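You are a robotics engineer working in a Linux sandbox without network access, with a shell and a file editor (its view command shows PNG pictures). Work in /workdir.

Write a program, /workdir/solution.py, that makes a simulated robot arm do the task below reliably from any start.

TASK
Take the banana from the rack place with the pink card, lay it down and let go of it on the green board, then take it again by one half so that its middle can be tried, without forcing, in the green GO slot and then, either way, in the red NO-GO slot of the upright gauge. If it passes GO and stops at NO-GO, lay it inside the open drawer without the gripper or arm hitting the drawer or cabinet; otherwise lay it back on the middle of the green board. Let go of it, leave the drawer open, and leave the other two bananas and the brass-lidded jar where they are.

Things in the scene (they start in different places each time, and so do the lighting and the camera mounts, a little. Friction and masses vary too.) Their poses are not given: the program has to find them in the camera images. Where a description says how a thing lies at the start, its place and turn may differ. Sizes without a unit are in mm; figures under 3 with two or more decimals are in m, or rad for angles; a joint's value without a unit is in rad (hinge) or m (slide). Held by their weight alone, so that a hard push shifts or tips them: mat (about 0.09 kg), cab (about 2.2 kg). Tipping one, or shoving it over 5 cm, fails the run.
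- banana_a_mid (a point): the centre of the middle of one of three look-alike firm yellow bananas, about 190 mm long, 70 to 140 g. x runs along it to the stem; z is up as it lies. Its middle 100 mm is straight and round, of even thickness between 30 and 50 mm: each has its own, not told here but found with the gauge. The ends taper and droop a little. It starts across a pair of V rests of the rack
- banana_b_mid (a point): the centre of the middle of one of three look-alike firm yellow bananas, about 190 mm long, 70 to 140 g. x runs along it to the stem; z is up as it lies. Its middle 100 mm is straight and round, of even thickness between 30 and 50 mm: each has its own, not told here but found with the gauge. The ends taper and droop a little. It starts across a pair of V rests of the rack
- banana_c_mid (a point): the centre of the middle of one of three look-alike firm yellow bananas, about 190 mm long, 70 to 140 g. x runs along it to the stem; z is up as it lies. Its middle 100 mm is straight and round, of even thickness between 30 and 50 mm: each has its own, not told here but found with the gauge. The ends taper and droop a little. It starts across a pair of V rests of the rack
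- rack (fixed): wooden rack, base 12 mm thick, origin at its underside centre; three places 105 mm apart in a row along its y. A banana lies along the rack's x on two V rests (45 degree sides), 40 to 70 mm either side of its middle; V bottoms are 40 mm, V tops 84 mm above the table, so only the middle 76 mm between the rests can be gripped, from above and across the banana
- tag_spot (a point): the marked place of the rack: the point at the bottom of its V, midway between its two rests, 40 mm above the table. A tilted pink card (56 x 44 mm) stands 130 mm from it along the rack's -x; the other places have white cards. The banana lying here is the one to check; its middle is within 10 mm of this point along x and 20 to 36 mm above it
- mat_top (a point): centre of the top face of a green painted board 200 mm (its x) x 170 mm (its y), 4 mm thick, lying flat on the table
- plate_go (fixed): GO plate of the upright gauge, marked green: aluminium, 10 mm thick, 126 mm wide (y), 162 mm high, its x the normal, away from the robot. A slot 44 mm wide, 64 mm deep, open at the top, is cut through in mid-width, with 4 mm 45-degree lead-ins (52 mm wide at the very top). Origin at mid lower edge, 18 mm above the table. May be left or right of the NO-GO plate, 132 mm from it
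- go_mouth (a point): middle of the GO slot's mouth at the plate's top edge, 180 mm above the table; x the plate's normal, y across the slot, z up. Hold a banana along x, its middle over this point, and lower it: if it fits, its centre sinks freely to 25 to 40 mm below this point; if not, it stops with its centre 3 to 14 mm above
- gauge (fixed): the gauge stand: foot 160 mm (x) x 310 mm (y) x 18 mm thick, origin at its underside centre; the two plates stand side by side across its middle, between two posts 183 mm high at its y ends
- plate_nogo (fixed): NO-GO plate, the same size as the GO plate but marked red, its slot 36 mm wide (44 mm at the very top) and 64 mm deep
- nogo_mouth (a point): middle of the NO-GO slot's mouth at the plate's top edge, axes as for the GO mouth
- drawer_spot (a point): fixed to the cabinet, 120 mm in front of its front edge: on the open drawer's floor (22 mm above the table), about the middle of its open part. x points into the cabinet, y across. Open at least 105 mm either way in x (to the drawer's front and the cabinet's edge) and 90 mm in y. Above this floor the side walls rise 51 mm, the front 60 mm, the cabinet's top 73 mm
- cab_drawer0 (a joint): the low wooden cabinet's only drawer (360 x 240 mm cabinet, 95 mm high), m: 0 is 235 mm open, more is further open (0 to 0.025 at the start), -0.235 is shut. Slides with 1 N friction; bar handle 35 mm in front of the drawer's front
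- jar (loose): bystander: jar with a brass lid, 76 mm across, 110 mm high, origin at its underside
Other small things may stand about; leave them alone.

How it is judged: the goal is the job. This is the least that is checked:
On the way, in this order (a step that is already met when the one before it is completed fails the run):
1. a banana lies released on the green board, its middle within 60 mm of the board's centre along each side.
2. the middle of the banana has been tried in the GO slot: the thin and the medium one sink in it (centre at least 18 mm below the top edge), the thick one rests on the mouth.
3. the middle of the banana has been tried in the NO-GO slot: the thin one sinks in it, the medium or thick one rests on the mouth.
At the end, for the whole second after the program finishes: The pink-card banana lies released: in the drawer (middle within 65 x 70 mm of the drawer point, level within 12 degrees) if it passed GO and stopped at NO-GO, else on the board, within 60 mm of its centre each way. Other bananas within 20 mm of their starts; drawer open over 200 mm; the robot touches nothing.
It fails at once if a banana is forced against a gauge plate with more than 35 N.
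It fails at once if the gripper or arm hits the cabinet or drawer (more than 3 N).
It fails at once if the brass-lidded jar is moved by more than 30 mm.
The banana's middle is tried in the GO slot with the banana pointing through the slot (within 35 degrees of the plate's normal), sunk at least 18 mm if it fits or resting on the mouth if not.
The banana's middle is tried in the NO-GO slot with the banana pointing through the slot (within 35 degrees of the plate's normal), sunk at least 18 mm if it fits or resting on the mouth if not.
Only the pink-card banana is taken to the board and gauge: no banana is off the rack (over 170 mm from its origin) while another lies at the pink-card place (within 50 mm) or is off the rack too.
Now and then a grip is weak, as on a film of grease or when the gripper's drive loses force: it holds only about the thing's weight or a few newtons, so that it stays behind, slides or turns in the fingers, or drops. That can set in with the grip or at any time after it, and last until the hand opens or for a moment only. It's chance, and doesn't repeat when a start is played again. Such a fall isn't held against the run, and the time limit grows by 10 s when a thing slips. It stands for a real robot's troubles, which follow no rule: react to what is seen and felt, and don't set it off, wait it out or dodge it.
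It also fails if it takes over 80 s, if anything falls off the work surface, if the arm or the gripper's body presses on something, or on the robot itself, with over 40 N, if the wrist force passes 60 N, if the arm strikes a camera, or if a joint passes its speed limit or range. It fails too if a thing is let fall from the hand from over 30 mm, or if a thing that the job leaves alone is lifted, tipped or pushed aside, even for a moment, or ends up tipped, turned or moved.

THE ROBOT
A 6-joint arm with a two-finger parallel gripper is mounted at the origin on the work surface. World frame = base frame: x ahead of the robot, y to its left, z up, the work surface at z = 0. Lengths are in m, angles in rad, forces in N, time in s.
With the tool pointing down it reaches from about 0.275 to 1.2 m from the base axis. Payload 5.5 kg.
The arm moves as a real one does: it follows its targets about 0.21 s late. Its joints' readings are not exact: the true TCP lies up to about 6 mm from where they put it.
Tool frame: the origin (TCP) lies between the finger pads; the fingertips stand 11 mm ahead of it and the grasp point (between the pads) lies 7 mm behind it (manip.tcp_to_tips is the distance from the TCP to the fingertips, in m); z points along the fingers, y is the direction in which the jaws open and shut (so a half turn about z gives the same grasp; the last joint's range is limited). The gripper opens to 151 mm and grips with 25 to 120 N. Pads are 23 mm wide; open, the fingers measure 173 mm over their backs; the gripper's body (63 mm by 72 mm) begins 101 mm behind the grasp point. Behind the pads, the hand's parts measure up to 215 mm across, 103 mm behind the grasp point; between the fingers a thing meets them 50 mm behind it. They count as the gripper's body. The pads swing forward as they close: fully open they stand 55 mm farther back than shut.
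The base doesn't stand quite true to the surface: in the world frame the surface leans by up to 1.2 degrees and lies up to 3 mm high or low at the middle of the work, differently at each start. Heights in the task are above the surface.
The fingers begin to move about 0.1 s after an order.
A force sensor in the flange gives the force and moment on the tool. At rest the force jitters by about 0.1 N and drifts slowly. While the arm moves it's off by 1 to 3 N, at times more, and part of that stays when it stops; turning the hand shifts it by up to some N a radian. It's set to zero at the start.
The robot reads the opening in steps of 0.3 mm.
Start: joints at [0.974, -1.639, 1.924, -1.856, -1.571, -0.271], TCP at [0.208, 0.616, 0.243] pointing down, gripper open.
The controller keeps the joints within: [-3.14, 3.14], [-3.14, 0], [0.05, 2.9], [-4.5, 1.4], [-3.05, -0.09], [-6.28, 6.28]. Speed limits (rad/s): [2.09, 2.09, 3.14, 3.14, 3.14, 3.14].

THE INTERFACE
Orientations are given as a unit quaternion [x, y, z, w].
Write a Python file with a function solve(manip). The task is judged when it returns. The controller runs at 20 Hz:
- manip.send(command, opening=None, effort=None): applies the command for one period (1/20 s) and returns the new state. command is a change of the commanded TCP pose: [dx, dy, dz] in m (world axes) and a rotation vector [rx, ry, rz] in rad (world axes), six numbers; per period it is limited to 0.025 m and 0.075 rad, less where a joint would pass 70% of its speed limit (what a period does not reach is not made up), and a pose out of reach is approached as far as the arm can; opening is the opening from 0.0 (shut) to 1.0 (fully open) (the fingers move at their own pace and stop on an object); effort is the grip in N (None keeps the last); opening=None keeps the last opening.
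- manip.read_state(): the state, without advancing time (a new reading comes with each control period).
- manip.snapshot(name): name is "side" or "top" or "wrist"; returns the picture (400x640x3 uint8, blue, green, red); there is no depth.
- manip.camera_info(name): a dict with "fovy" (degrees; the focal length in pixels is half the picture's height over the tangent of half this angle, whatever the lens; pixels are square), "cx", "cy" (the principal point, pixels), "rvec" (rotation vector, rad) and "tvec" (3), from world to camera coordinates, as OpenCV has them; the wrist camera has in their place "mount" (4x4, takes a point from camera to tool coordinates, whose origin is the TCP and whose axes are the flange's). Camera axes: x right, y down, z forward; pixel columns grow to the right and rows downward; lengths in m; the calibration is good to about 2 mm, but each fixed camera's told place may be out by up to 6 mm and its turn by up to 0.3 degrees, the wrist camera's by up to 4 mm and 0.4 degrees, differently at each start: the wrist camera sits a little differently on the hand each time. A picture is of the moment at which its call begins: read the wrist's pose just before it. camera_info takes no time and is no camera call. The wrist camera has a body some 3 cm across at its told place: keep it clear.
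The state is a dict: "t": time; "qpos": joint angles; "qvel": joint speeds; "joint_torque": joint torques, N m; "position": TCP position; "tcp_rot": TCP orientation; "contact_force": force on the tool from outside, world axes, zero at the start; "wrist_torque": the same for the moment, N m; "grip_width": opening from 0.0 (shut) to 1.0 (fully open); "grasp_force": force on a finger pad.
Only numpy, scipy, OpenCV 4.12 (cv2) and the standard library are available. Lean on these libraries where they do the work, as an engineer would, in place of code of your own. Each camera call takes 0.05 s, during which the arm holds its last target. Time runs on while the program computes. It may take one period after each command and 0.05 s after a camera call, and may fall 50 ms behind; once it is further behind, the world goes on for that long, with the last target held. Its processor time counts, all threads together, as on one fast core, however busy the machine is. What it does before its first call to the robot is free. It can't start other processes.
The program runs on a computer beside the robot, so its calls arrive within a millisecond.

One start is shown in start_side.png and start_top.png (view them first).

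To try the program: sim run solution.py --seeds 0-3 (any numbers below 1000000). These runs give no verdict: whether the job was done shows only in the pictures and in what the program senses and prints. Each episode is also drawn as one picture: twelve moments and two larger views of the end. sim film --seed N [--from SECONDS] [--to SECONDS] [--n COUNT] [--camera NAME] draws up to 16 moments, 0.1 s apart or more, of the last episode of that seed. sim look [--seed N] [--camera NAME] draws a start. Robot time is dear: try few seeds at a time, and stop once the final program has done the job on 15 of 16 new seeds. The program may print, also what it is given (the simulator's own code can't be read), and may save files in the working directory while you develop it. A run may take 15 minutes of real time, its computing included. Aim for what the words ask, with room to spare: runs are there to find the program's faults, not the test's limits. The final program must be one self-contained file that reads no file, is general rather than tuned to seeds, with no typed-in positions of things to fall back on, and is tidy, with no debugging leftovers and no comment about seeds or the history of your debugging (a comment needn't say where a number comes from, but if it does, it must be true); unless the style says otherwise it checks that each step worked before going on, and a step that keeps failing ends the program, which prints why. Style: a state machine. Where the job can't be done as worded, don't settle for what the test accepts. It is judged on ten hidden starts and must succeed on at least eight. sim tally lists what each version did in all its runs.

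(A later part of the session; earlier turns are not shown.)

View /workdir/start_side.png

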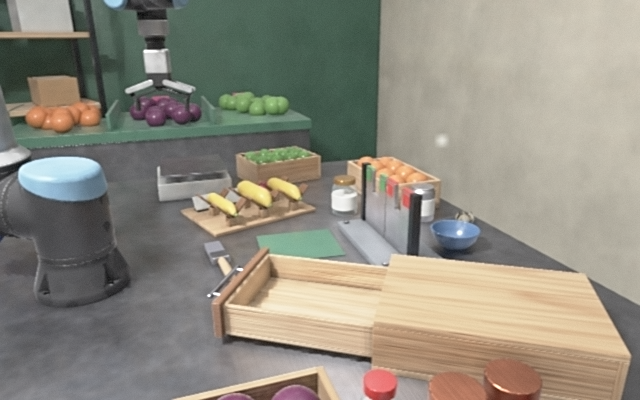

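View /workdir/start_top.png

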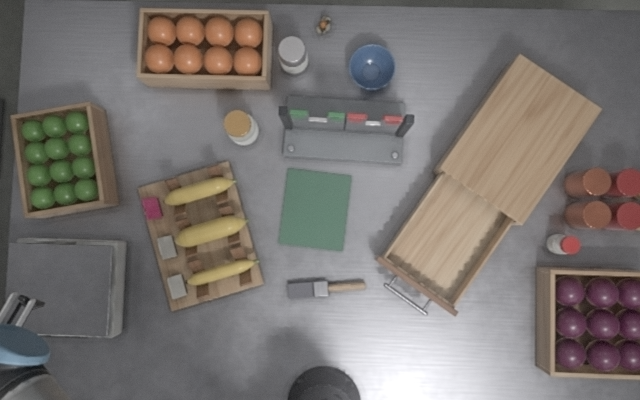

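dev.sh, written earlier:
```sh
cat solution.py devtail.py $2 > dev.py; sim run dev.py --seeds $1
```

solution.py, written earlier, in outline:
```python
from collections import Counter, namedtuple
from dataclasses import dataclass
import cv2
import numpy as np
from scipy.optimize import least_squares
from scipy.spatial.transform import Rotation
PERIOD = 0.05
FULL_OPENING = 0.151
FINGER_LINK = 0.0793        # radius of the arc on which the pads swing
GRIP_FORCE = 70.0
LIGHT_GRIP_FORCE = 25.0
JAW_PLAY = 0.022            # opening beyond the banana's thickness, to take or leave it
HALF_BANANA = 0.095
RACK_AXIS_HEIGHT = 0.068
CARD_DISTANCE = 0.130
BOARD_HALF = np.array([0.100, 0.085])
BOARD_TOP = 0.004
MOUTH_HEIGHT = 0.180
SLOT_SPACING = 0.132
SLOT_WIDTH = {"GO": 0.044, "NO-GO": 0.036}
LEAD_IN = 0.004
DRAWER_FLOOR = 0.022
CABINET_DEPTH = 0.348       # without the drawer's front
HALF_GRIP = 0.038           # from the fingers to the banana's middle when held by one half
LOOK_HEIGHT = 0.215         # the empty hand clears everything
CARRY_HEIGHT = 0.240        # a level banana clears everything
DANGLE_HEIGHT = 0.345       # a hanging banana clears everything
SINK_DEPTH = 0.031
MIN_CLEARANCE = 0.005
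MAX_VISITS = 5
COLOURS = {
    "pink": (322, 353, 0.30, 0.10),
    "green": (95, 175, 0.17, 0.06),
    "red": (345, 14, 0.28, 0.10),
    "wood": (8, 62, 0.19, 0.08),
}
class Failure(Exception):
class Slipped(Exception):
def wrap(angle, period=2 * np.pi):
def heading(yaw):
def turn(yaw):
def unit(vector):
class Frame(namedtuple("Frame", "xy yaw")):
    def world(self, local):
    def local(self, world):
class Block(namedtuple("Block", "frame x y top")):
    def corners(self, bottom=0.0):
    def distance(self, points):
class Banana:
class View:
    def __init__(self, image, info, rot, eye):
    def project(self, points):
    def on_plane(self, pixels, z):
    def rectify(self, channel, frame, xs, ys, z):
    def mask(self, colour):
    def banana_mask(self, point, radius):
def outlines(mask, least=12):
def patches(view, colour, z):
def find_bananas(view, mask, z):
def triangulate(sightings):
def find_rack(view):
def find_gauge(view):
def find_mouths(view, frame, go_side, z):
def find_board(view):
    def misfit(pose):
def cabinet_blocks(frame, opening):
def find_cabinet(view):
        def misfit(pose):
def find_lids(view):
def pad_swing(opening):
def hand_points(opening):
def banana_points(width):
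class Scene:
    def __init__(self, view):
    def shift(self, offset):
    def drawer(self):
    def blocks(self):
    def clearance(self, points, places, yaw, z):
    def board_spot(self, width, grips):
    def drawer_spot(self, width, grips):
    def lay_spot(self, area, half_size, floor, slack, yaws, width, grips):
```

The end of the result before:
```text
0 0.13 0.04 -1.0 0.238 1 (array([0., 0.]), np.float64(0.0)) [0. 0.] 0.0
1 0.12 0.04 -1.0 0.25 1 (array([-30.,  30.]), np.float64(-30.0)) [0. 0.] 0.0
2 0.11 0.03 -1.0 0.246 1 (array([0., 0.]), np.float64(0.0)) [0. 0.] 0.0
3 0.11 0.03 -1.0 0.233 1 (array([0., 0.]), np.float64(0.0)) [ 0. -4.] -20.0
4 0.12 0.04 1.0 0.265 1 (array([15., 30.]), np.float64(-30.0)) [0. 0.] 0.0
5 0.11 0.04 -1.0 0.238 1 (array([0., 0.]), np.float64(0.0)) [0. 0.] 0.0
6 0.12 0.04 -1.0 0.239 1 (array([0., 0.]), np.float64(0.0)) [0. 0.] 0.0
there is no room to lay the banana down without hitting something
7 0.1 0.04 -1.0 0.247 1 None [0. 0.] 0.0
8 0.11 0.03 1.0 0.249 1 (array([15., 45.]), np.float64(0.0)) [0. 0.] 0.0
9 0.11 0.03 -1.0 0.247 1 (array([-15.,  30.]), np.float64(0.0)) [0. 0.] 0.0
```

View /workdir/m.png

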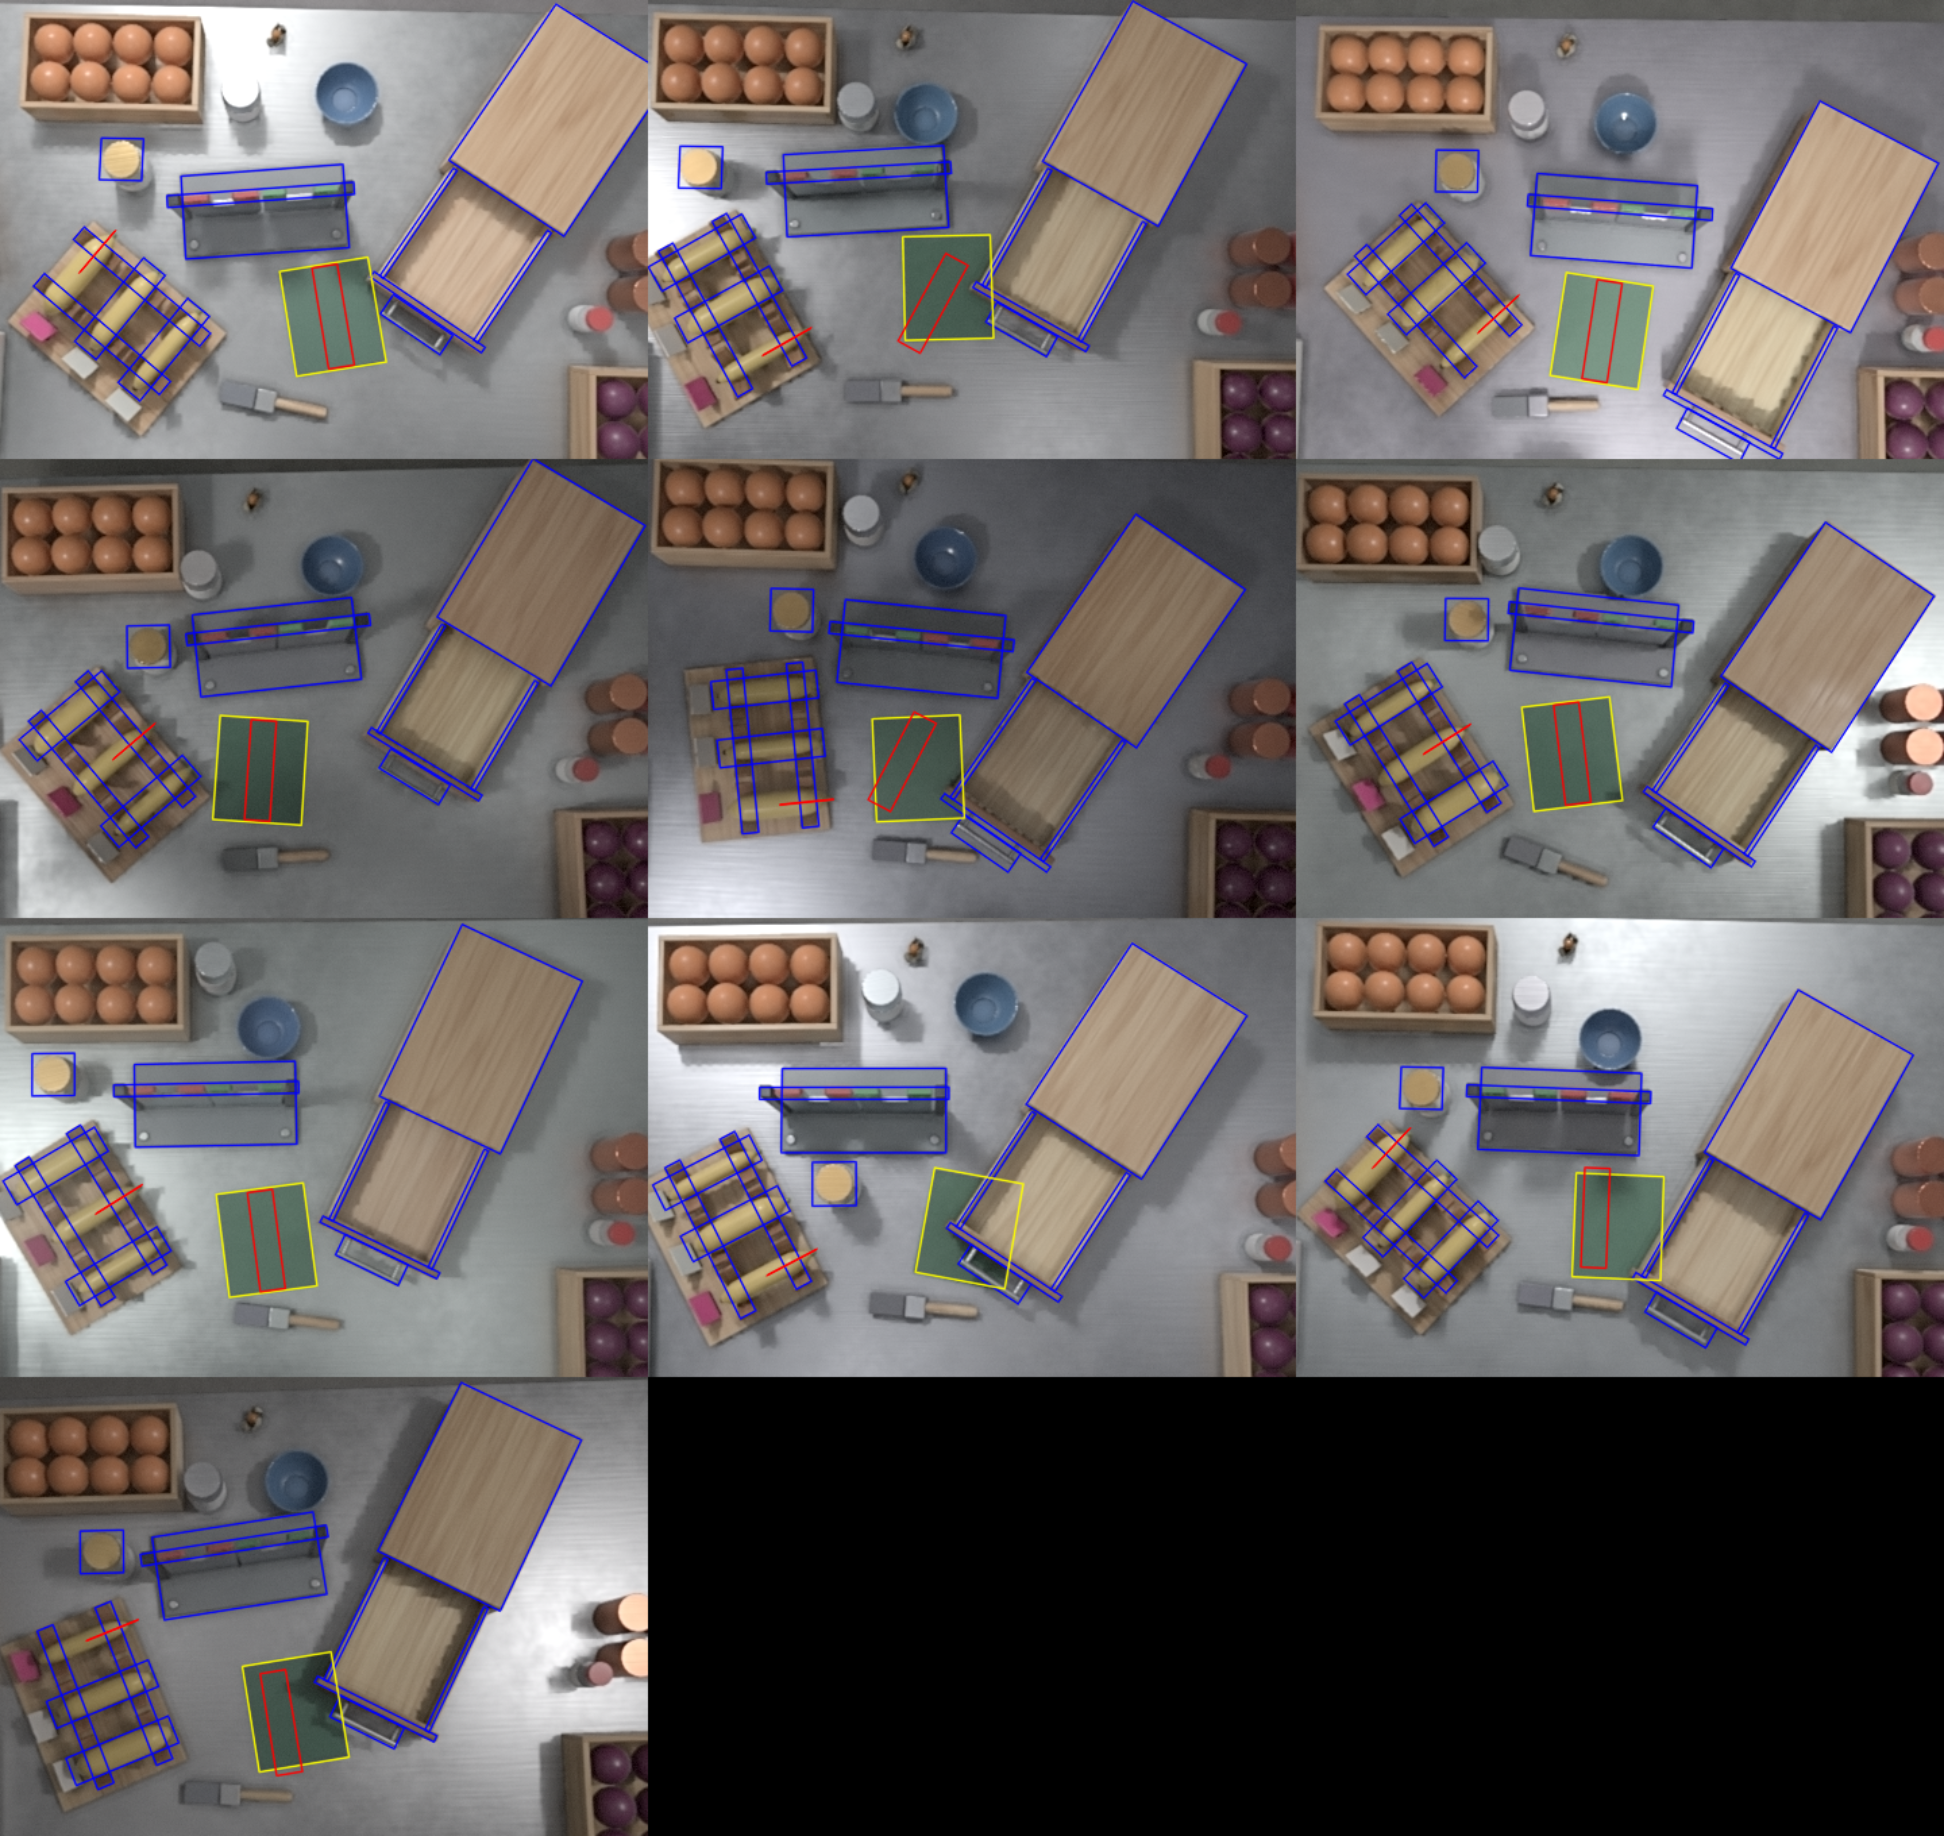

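```bash
cd /workdir; time sh dev.sh 0
```

```text
seed 0: ran (74.96 s, 0.06 s of it while the program computed)
  peaks (forces smoothed over 0.04 s; joint_speed as a share of its limit): {'wrist_N': 55.28, 'joint_speed': 0.38}
  printed:
      0.0 s  survey
      0.2 s  locate
      3.5 s      measure [455.7 275.6  69.6] d=[0.7 0.6 1.6] w,l=[ 29.8 180.7] yaw,pitch=[-42.5   0.7] table=0.0
      3.5 s  pick
      6.4 s      held_outline [92.1 -1.  28.3] w=28.4 gf=67
      6.9 s      held_outline [92.1  0.9 28.7] w=27.8 gf=71
      7.7 s  lay_on_board
      9.0 s      held_outline [92.7  1.  29.8] w=27.8 gf=71
     10.1 s      held_outline [92.7  0.3 31.3] w=27.8 gf=71
     10.1 s  slip: the banana has moved in the fingers
     10.1 s  recover
     12.3 s  lay_on_board
     12.5 s      held_outline [92.7  1.2 29.5] w=27.8 gf=71
     12.5 s  the banana hangs 11 degrees off level
     18.7 s  locate
     20.3 s      measure [504.9 -14.6  19.2] d=[ 0.4  2.8 -7.6] w,l=[ 35.9 186.4] yaw,pitch=[-37.9  -0.7] table=8.6
     20.3 s  pick
     23.6 s      held_outline [132.4  -0.2  33.6] w=28.4 gf=70
     24.2 s      held_outline [127.9   1.5  30.6] w=31.4 gf=7
     24.2 s  slip: the banana didn't follow the hand
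     26.1 s  locate
     27.5 s      measure [506.7 -12.9  18.7] d=[ 1.7  1.7 -0.5] w,l=[ 35.8 185.7] yaw,pitch=[-37.9  -0.4] table=8.6
     27.5 s  pick
     30.8 s      held_outline [ 1.318e+02 -1.000e-01  3.370e+01] w=28.4 gf=70
     31.3 s      held_outline [131.8  -0.6  32.2] w=28.4 gf=71
     32.3 s  sight_gauge
     33.7 s      held_outline [ 1.318e+02 -1.000e-01  3.080e+01] w=28.4 gf=71
     33.7 s  slip: the banana has moved in the fingers
     33.7 s  recover
     34.8 s  lay_on_board
     36.0 s      held_outline [131.8   1.4  30.9] w=28.4 gf=71
     36.0 s  the banana hangs 2 degrees off level
     42.0 s  locate
     43.3 s      measure [504.9 -16.4  18.6] d=[ 0.4  1.  -8.2] w,l=[ 35.7 187.3] yaw,pitch=[-39.8  -0.2] table=8.6
     43.3 s  pick
     46.6 s      held_outline [131.8   0.3  34.5] w=28.7 gf=70
     47.2 s      held_outline [131.8  -1.   32.3] w=28.4 gf=71
     48.1 s  sight_gauge
     49.5 s      held_outline [131.8  -0.4  30.8] w=28.4 gf=71
     49.5 s  slip: the banana has moved in the fingers
     49.5 s  recover
     50.7 s  lay_on_board
     51.8 s      held_outline [131.8   1.1  30.9] w=28.4 gf=71
     51.8 s  the banana hangs 2 degrees off level
     57.8 s  locate
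     59.2 s      measure [504.8 -16.7  18.9] d=[ 0.3  0.6 -8.1] w,l=[ 35.7 187.1] yaw,pitch=[-39.8   0.1] table=8.6
     59.2 s  pick
     62.5 s      held_outline [131.8   0.2  34.1] w=28.4 gf=70
     63.0 s      held_outline [131.8  -1.1  32.1] w=28.4 gf=71
     64.0 s  sight_gauge
     65.4 s      held_outline [131.8  -0.2  31.3] w=28.4 gf=71
     65.4 s  slip: the banana has moved in the fingers
     65.4 s  recover
     66.5 s  lay_on_board
     67.7 s      held_outline [131.8   1.   30.8] w=28.4 gf=71
     67.7 s  the banana hangs 2 degrees off level
    Stopped: step 'locate' keeps failing
    d/run_225031028.pk
seed 0 drawn, picture: /workdir/pics/film_13_0.png
1 run

real	2m25.293s
user	0m0.035s
sys	0m0.021s
```

```bash
cd /workdir; cat > lg.py <<'E'
import pickle,sys,numpy as np,cv2,glob,os
from solution import *
np.set_printoptions(suppress=True,linewidth=220,precision=1)
def load(n): return pickle.load(open(glob.glob(f'd/run_*{n}.pk')[0],'rb'))
def rows(L,a,b,k=1):
    for s,c,kw in [l for l in L if a<=l[0]['t']<=b][::k]: print(f"{s['t']:.2f}",s['position']*1e3,(c[:3]*1e3).round(1),s['contact_force'],f"w={s['grip_width']*151:.1f} gf={s['grasp_force']:.0f}",s['wrist_torque']*100,kw or '')
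def view(p):
    n,im,info,s=p
    if n=='wrist':
        R=Rotation.from_quat(s['tcp_rot']).as_matrix(); M=info['mount']
        return View(im,info,R@M[:3,:3],s['position']+R@M[:3,3])
    R=cv2.Rodrigues(info['rvec'])[0].T
    return View(im,info,R,-R@info['tvec'])
def sheet(P,a=0,b=999,crop=(0,330,170,490),cols=6,sc=1):
    I=[]
    for n,im,_,s in P:
        if a<=s['t']<=b:
            im=(im[crop[0]:crop[1],crop[2]:crop[3]] if n=='wrist' else cv2.resize(im,(crop[3]-crop[2],crop[1]-crop[0]))).copy(); cv2.putText(im,f"{s['t']:.1f}",(2,14),0,.5,(0,0,255),2); I.append(im)
    I+=[I[0]*0]*(-len(I)%cols)
    cv2.imwrite('m.png',cv2.resize(np.vstack([np.hstack(I[i:i+cols]) for i in range(0,len(I),cols)]),None,fx=sc,fy=sc))
E
python3 -c "
from lg import *
L,P=load('031028'); sheet(P,0,37)
print([(round(s['t'],2),s['contact_force']) for s,_,_ in L if np.linalg.norm(s['contact_force'])>25])
rows(L,5,7); print(); rows(L,14.5,17.5,2); print(); rows(L,22.6,25.4)"
```

View /workdir/m.png

```text
[(6.21, array([-34.5, -45.3,  53.8])), (6.26, array([-25.8, -32. ,  42.2])), (6.31, array([-25.4, -31.7,  41. ])), (6.36, array([-25.1, -31.7,  40.8])), (6.46, array([-24.6, -31.6,  39.9])), (6.51, array([-20.3, -30.5,  30.6])), (6.56, array([ -8.4, -27.6,   5.6])), (17.16, array([-1.5, -7.6, 26.9])), (23.46, array([-2.3, -7.1, 29.1])), (30.61, array([-1.7, -7.5, 29.1])), (46.46, array([-0.6, -7.1, 27.4])), (62.31, array([-2.8, -7.3, 29.3]))]
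5.01 [455.6 275.6 109.7] [ 0.   0.  -2.9] [  4.  -10.3  -0.1] w=51.7 gf=0 [-36.1 -13.2  -9.9] 
5.06 [455.7 275.6 108.2] [ 0.   0.  -2.9] [  4.3 -10.5   0.1] w=51.7 gf=0 [-36.5 -15.5 -10.6] 
5.11 [455.8 275.6 106.4] [ 0.   0.  -2.9] [  3.3 -10.3   0.1] w=51.7 gf=0 [-37.5 -13.2 -10.5] 
5.16 [455.7 275.6 104.2] [ 0.   0.  -2.9] [  3.  -10.7  -0.4] w=51.7 gf=0 [-37.8 -12.6 -10.3] 
5.21 [455.8 275.6 101.8] [ 0.   0.  -2.9] [  3.8 -10.8   0.1] w=51.7 gf=0 [-37.6 -13.7 -10.6] 
5.26 [455.7 275.6  99.2] [ 0.   0.  -2.9] [  4.2 -10.8   0.4] w=51.7 gf=0 [-38.4 -14.4 -10.3] 
5.31 [455.7 275.7  96.6] [ 0.   0.  -2.9] [  4.7 -10.4  -0.9] w=51.7 gf=0 [-36.9 -15.6 -10.2] 
5.36 [455.7 275.6  93.8] [ 0.   0.  -2.9] [ 3.9 -9.9  0.5] w=51.7 gf=0 [-36.3 -14.6  -9.5] 
5.41 [455.7 275.6  91. ] [ 0.   0.  -2.9] [ 3.8 -9.7 -0.3] w=51.7 gf=0 [-37.4 -16.1 -10.9] 
5.46 [455.7 275.6  88.2] [ 0.   0.  -2.9] [  3.6 -10.5   0.2] w=51.7 gf=0 [-37.  -14.4 -10.2] 
5.51 [455.8 275.6  85.4] [ 0.   0.  -2.9] [  3.9 -10.6  -0. ] w=51.7 gf=0 [-37.4 -15.7 -10.1] 
5.56 [455.7 275.6  82.6] [ 0.   0.  -2.9] [  4.1 -10.    0.4] w=51.7 gf=0 [-36.7 -13.7 -10.4] 
5.61 [455.7 275.6  79.7] [ 0.   0.  -2.9] [ 3.9 -9.6  0.3] w=51.7 gf=0 [-36.1 -14.4  -9.9] 
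5.66 [455.7 275.6  76.9] [0. 0. 0.] [  4.5 -10.1  -0.1] w=51.7 gf=0 [-37.  -16.3 -10.4] 
5.71 [455.7 275.6  74.3] [0. 0. 0.] [  4.7 -10.9  -0.3] w=51.7 gf=0 [-38.6 -16.4 -10.6] 
5.76 [455.6 275.6  72.4] [0. 0. 0.] [  4.2 -10.2  -0.4] w=51.7 gf=0 [-35.1 -14.   -8.8] 
5.81 [455.6 275.6  71. ] [0. 0. 0.] [ 4.1 -9.5 -0.5] w=51.7 gf=0 [-34.7 -13.8  -9.8] 
5.86 [455.6 275.6  70.1] [0. 0. 0.] [ 4.3 -9.7 -0.3] w=51.7 gf=0 [-34.9 -15.   -9.6] 
5.91 [455.6 275.6  69.6] [0. 0. 0.] [  4.2 -10.   -0.2] w=51.7 gf=0 [-37.3 -14.8 -10.2] 
5.96 [455.6 275.6  69.2] [0. 0. 0.] [  4.2 -10.1  -0.3] w=51.7 gf=0 [-37.6 -14.4 -10.5] 
6.01 [455.6 275.6  69. ] [0. 0. 0.] [ 4.1 -9.9 -0.1] w=51.7 gf=0 [-37.1 -14.9 -10.1] {'opening': 0.0, 'effort': 70.0}
6.06 [455.6 275.6  68.8] [0. 0. 0.] [ 4.2 -9.9 -0.1] w=51.7 gf=0 [-35.7 -15.5  -9.3] 
6.11 [455.6 275.6  68.7] [0. 0. 0.] [ 4.2 -9.9 -0.2] w=45.4 gf=0 [-36.  -14.6  -9.4] 
6.16 [455.6 275.6  68.7] [0. 0. 0.] [ 4.2 -9.8 -0.4] w=37.5 gf=0 [-35.8 -14.4  -9.6] 
6.21 [454.7 274.5  68.4] [0. 0. 0.] [-34.5 -45.3  53.8] w=30.2 gf=35 [-1266.   1391.8     2.1] 
6.26 [454.7 274.4  68.8] [0. 0. 0.] [-25.8 -32.   42.2] w=28.4 gf=67 [-876.4 1170.2    2.4] 
6.31 [454.7 274.4  68.8] [0. 0. 0.] [-25.4 -31.7  41. ] w=28.4 gf=67 [-867.7 1147.4    3.7] 
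6.36 [454.7 274.4  68.8] [0. 0. 0.] [-25.1 -31.7  40.8] w=28.4 gf=67 [-865.5 1141.3    3.4] 
6.46 [454.8 274.4  68.8] [0.  0.  1.7] [-24.6 -31.6  39.9] w=28.4 gf=67 [-859.5 1123.7    2.6] 
6.51 [454.7 274.4  68.9] [0.  0.  3.3] [-20.3 -30.5  30.6] w=28.1 gf=68 [-815.4  940.8    2.2] 
6.56 [454.5 274.3  69.3] [0.  0.  3.3] [ -8.4 -27.6   5.6] w=27.8 gf=71 [-705.7  472.7    1.3] 
6.61 [454.7 274.7  70.5] [0.  0.  3.3] [  2.7 -11.2  -2.2] w=27.8 gf=71 [-75.3  23.5  -9.7] 
6.66 [455.3 275.4  72.8] [0.  0.  3.3] [ 5.  -9.4 -1.4] w=27.8 gf=71 [-29.6 -21.2  -9.5] 
6.71 [455.5 275.5  75.4] [0.  0.  3.3] [ 4.7 -9.6 -1.4] w=27.8 gf=71 [-34.1 -17.4 -10.3] 
6.76 [455.6 275.6  78.1] [0.  0.  1.7] [  3.5 -10.1  -1.3] w=27.8 gf=71 [-35.7 -13.3 -10.4] 
6.81 [455.6 275.6  80.9] [0. 0. 0.] [  3.8 -10.4  -1.3] w=27.8 gf=71 [-36.1 -12.9  -9.2] 
6.86 [455.7 275.6  83.3] [0. 0. 0.] [ 4.  -9.9 -0.7] w=27.8 gf=71 [-35.9 -15.  -10.5] 
6.91 [455.7 275.6  85.1] [0. 0. 0.] [ 3.6 -9.6 -0.3] w=27.8 gf=71 [-35.7 -15.   -9.7] 

14.51 [506.3 -18.6  97.9] [ 0.  0. -5.] [ 4.4 -9.6  0. ] w=27.8 gf=71 [-38.2 -16.8 -10.7] 
14.61 [506.1 -18.5  84.3] [0. 0. 0.] [  4.7 -10.2  -1.6] w=27.8 gf=71 [-38.1 -17.7 -10.5] 
14.71 [505.8 -18.4  75.7] [0. 0. 0.] [ 3.9 -9.6 -1.9] w=27.8 gf=71 [-36.4 -12.7  -8.9] 
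14.81 [505.8 -18.4  71.6] [0. 0. 0.] [ 4.6 -9.4 -0.7] w=27.8 gf=71 [-36.9 -16.1  -9.4] 
14.91 [505.8 -18.4  69.9] [0. 0. 0.] [  4.3 -10.   -1.3] w=27.8 gf=71 [-38.7 -16.2 -10.5] 
15.01 [505.8 -18.3  69.2] [ 0.  0. -2.] [ 4.1 -9.7 -0.8] w=27.8 gf=71 [-36.9 -15.1 -10.2] 
15.11 [506.  -18.4  68.1] [ 0.  0. -2.] [ 4.1 -9.6 -0.3] w=27.8 gf=71 [-38.2 -15.6  -8.7] 
15.21 [506.  -18.4  65.6] [ 0.  0. -2.] [  4.  -10.1  -0.3] w=27.8 gf=71 [-37.5 -15.5  -9.7] 
15.31 [505.9 -18.4  62.2] [ 0.  0. -2.] [  4.2 -10.   -1.1] w=27.8 gf=71 [-39.1 -16.1 -10.8] 
15.41 [505.9 -18.4  58.4] [ 0.  0. -2.] [  4.1 -10.1  -0.7] w=27.8 gf=71 [-37.3 -13.6  -9.8] 
15.51 [505.9 -18.4  54.5] [ 0.  0. -2.] [ 4.1 -9.9 -0.9] w=27.8 gf=71 [-37.6 -14.2  -9.3] 
15.61 [505.9 -18.4  50.6] [ 0.   0.  -0.8] [ 4.9 -9.8 -0.8] w=27.8 gf=71 [-37.1 -17.4 -10. ] 
15.71 [505.8 -18.4  47.1] [-0.1  0.1 -0.8] [ 5.3 -9.1 -0.4] w=27.8 gf=71 [-35.6 -18.3 -10.8] 
15.81 [505.8 -18.4  44.6] [-0.1  0.1 -0.8] [ 4.3 -9.7 -1.1] w=27.8 gf=71 [-36.8 -15.8  -9.6] 
15.91 [505.7 -18.2  42.6] [-0.1  0.1 -0.8] [ 4.  -8.9 -1.2] w=27.8 gf=71 [-34.8 -13.9  -9.7] 
16.01 [505.5 -18.1  40.8] [-0.1  0.1 -0.8] [ 4.  -9.1 -0.5] w=27.8 gf=71 [-35.2 -15.5  -9.3] 
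16.11 [505.3 -18.   39.2] [-0.1  0.1 -0.8] [ 4.2 -9.5 -0.9] w=27.8 gf=71 [-35.8 -15.  -10.2] 
16.21 [505.2 -17.8  37.6] [-0.1  0.1 -0.8] [ 4.2 -9.9 -1.1] w=27.8 gf=71 [-36.9 -14.7 -10.4] 
16.31 [505.  -17.7  35.9] [-0.1  0.  -0.8] [  4.  -10.1  -0.7] w=27.8 gf=71 [-37.1 -14.5 -10. ] 
16.41 [504.9 -17.6  34.3] [-0.   0.  -0.8] [ 3.9 -9.9 -0.8] w=27.8 gf=71 [-36.3 -15.7 -10. ] 
16.51 [504.8 -17.5  32.7] [-0.   0.  -0.8] [ 4.7 -9.3 -1.1] w=27.8 gf=71 [-36.9 -17.4  -9.9] 
16.61 [504.7 -17.4  31.1] [-0.   0.  -0.8] [ 4.6 -9.4 -1.2] w=27.8 gf=71 [-36.  -16.  -10.5] 
16.71 [504.6 -17.4  29.5] [-0.   0.  -0.8] [ 4.2 -9.1 -1. ] w=27.8 gf=71 [-36.8 -13.4  -9.5] 
16.81 [504.6 -17.3  27.9] [-0.   0.  -0.8] [ 4.3 -9.4 -1.3] w=27.8 gf=71 [-37.7 -15.5  -9.4] 
16.91 [504.5 -17.3  26.3] [ 0.   0.  -0.8] [  4.9 -10.1  -0.9] w=27.8 gf=71 [-38.4 -15.8 -10.1] 
17.01 [504.6 -17.3  24.8] [ 0.   0.  -0.8] [  4.6 -10.5  -0.8] w=27.8 gf=71 [-39.5 -15.5 -10.7] 
17.11 [504.5 -17.3  23.2] [ 0.   0.  -0.8] [-2.  -7.3 19.8] w=27.8 gf=74 [ 36.8 209.6 -17.4] 
17.21 [505.7 -17.8  23.1] [0. 0. 0.] [ 0.  -8.1 21.3] w=27.8 gf=74 [ 24.5 163.2 -26. ] {'opening': 0.33394470110843716, 'effort': None}
17.31 [505.  -17.5  22.9] [0. 0. 0.] [ 3.4 -9.5 -0.5] w=34.2 gf=0 [-33.6  -6.3  -9.6] 
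17.41 [504.6 -17.3  22.9] [0. 0. 0.] [  4.5 -10.   -0.3] w=49.6 gf=0 [-38.2 -14.5 -10.9] 

22.61 [475.    8.8  43.7] [ 0.   0.  -2.9] [ 3.3 -9.8  0.4] w=50.5 gf=0 [-37.5 -14.4  -9.3] 
22.66 [475.    8.8  41. ] [ 0.   0.  -2.9] [ 4.  -9.8  0.2] w=50.5 gf=0 [-37.7 -15.4  -9.9] 
22.71 [475.    8.8  38.1] [ 0.   0.  -2.9] [ 5.1 -9.6 -0.1] w=50.5 gf=0 [-37.8 -16.2  -9.9] 
22.76 [475.1   8.7  35.3] [ 0.   0.  -2.9] [ 4.  -9.3  0.7] w=50.5 gf=0 [-34.9 -15.4 -10. ] 
22.81 [475.    8.8  32.5] [ 0.   0.  -2.9] [ 4.2 -8.9  0.1] w=50.5 gf=0 [-33.4 -15.7  -8.8] 
22.86 [475.    8.7  29.6] [ 0.   0.  -2.9] [ 4.9 -9.  -0.1] w=50.5 gf=0 [-35.6 -14.7  -9.5] 
22.91 [475.    8.8  26.8] [0. 0. 0.] [ 4.1 -9.4  0.6] w=50.5 gf=0 [-36.7 -16.2  -9.7] 
22.96 [475.    8.7  24.3] [0. 0. 0.] [ 3.9 -9.6 -0.6] w=50.5 gf=0 [-37.2 -16.1 -10.5] 
23.01 [474.9   8.8  22.4] [0. 0. 0.] [ 3.7 -9.6  0.2] w=50.5 gf=0 [-38.  -14.  -10.2] 
23.06 [474.9   8.8  21. ] [0. 0. 0.] [  3.9 -10.4   0.2] w=50.5 gf=0 [-38.4 -14.4 -10.1] 
23.11 [474.9   8.8  20.1] [0. 0. 0.] [  4.2 -10.1   0.1] w=50.5 gf=0 [-38.4 -14.5 -10.7] 
23.16 [474.9   8.8  19.5] [0. 0. 0.] [ 4.1 -9.7 -0.1] w=50.5 gf=0 [-37.7 -15.2 -10.1] 
23.21 [474.9   8.8  19.2] [0. 0. 0.] [ 4.  -9.4 -0.1] w=50.5 gf=0 [-36.6 -13.9  -9.6] 
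23.26 [474.9   8.8  18.9] [0. 0. 0.] [ 4.  -9.5  0.1] w=50.5 gf=0 [-35.2 -13.4  -9.4] {'opening': 0.0, 'effort': 70.0}
23.31 [474.9   8.8  18.8] [0. 0. 0.] [ 4.  -9.2 -0.1] w=50.5 gf=0 [-35.3 -14.5  -9.1] 
23.36 [474.9   8.8  18.7] [0. 0. 0.] [ 4.2 -9.5 -0.1] w=44.2 gf=0 [-37.  -14.6  -9.6] 
23.41 [475.    8.8  18.6] [0. 0. 0.] [ 4.  -9.1  0.8] w=36.0 gf=1 [-44.4   5.1  -9.2] 
23.46 [475.1   8.7  18.8] [0. 0. 0.] [-2.3 -7.1 29.1] w=29.3 gf=57 [ 43.1 236.  -30.2] 
23.51 [475.7   8.5  19.2] [0. 0. 0.] [ 2.3 -8.4 11.5] w=28.4 gf=70 [-4.6 63.2 -9.9] 
23.56 [475.6   8.6  19.1] [0. 0. 0.] [ 2.2 -8.5 12.2] w=28.4 gf=70 [ -0.2  71.2 -10.1] 
23.61 [475.7   8.5  19.2] [0. 0. 0.] [ 2.  -8.3 12.3] w=28.4 gf=70 [  0.4  77.  -10.5] 
23.71 [475.5   8.6  19. ] [0. 0. 2.] [ 4.3 -9.8 -0.1] w=30.2 gf=35 [-39.3 -20.   -9. ] 
23.76 [475.    8.8  18.9] [0. 0. 4.] [ 4.4 -9.4 -1.3] w=31.4 gf=11 [-37.5 -17.7  -9.1] 
23.81 [474.8   8.8  19.6] [0. 0. 4.] [ 4.7 -9.4 -1.6] w=31.4 gf=8 [-38.4 -19.4 -10.1] 
23.86 [474.8   8.8  21.3] [0. 0. 4.] [ 4.7 -9.7 -1.8] w=31.4 gf=8 [-41.1 -19.7  -9.7] 
23.91 [474.8   8.9  23.7] [0. 0. 4.] [ 4.6 -9.7 -1.7] w=31.4 gf=8 [-37.3 -17.3  -9.1] 
23.96 [474.8   8.8  26.7] [0. 0. 2.] [ 5.1 -9.4 -1.7] w=31.4 gf=8 [-39.2 -16.3  -9.9] 
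24.01 [474.9   8.8  29.8] [0. 0. 0.] [ 4.1 -9.7 -0.8] w=31.4 gf=7 [-41.4 -16.7 -11. ] 
24.06 [475.    8.7  32.5] [0. 0. 0.] [ 4.3 -9.7 -1.5] w=31.4 gf=7 [-42.7 -15.9 -11.2] 
24.11 [475.1   8.7  34.5] [0. 0. 0.] [ 4.6 -9.3 -0.4] w=31.4 gf=7 [-40.6 -15.  -11.1] 
24.16 [475.1   8.7  35.9] [0. 0. 0.] [ 4.5 -9.5 -0.2] w=31.4 gf=7 [-39.2 -14.9  -9.9] 
24.26 [475.    8.8  37.4] [ 0.   0.  -1.9] [ 5.  -9.7 -0.7] w=31.4 gf=6 [-36.1 -13.6  -9.8] 
24.31 [475.    8.7  37.6] [ 0.   0.  -1.9] [  4.6 -10.   -0.5] w=31.4 gf=6 [-37.2 -14.  -10.1] 
24.36 [475.1   8.7  37.3] [ 0.   0.  -1.9] [ 3.8 -9.6  4.2] w=30.2 gf=11 [-35.5   2.   -9.9] 
24.41 [475.4   8.6  36.7] [ 0.   0.  -1.9] [  3.8 -10.3   7. ] w=30.2 gf=12 [-53.3  10.7 -10. ] 
24.46 [475.5   8.6  35.6] [ 0.   0.  -1.9] [  3.7 -10.7   5.7] w=30.5 gf=13 [-55.3  -4.2  -9.2] 
24.51 [475.4   8.6  34.1] [ 0.   0.  -1.9] [ 4.  -9.7  2.4] w=31.1 gf=8 [-36.3 -18.4  -9.4] 
24.56 [475.3   8.7  32.4] [ 0.   0.  -1.9] [ 4.4 -8.6  1.5] w=31.4 gf=8 [-23.6 -25.2 -10.1] 
24.61 [475.1   8.8  30.6] [ 0.   0.  -1.9] [ 5.1 -8.8  1.4] w=31.4 gf=8 [-22.7 -24.6 -10.6] 
24.66 [475.2   8.8  28.8] [ 0.   0.  -1.9] [ 4.2 -8.6  1.4] w=31.4 gf=8 [-22.9 -23.1 -10.4] 
24.71 [475.1   8.8  26.9] [0. 0. 0.] [ 3.9 -9.4  0.7] w=31.4 gf=8 [-23.6 -23.5  -9.7] {'opening': 0.33394470110843716, 'effort': None}
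24.76 [475.1   8.8  25.3] [0. 0. 0.] [ 3.6 -9.   0.3] w=31.4 gf=8 [-23.5 -22.1  -9.6] 
24.81 [475.    8.8  24. ] [0. 0. 0.] [ 3.6 -9.2 -0.1] w=37.8 gf=0 [-35.6 -13.5  -9.3] 
24.86 [474.9   8.8  23.1] [0. 0. 0.] [ 4.6 -9.5 -0.1] w=45.7 gf=0 [-36.2 -13.3  -8.8] 
24.91 [474.9   8.8  22.5] [0. 0. 0.] [ 3.8 -9.4 -0. ] w=50.2 gf=0 [-36.4 -13.8  -9.5] 
24.96 [474.9   8.8  22.2] [0. 0. 0.] [ 3.9 -9.5 -0.2] w=50.5 gf=0 [-36.6 -14.6 -10. ] 
25.01 [474.9   8.8  22. ] [0. 0. 0.] [ 4.1 -9.8  0.1] w=50.5 gf=0 [-38.2 -15.3  -9.5] 
25.06 [474.9   8.8  21.8] [0.  0.  2.5] [ 4.4 -9.9 -0.2] w=50.5 gf=0 [-38.4 -15.7 -10.4] 
25.11 [474.8   8.9  22. ] [0. 0. 5.] [ 4.3 -9.7 -1.2] w=50.5 gf=0 [-36.9 -13.6 -10. ] 
25.16 [474.8   8.8  23. ] [0. 0. 5.] [  4.2 -10.   -0.9] w=50.5 gf=0 [-35.9 -14.3  -9.5] 
25.21 [474.7   8.9  25.1] [0. 0. 5.] [ 4.3 -9.8 -0.7] w=50.5 gf=0 [-36.4 -13.1  -8.8] 
25.26 [474.8   8.9  28.1] [0. 0. 5.] [  4.5 -10.3  -0.8] w=50.5 gf=0 [-37.3 -14.4 -10.3] 
25.31 [474.9   8.8  31.8] [0. 0. 5.] [ 4.3 -9.4 -0.2] w=50.5 gf=0 [-35.  -14.1  -9.1] 
25.36 [475.    8.8  35.9] [0.  0.  2.5] [ 4.1 -9.7 -0.3] w=50.5 gf=0 [-37.4 -14.7  -9.2]
```

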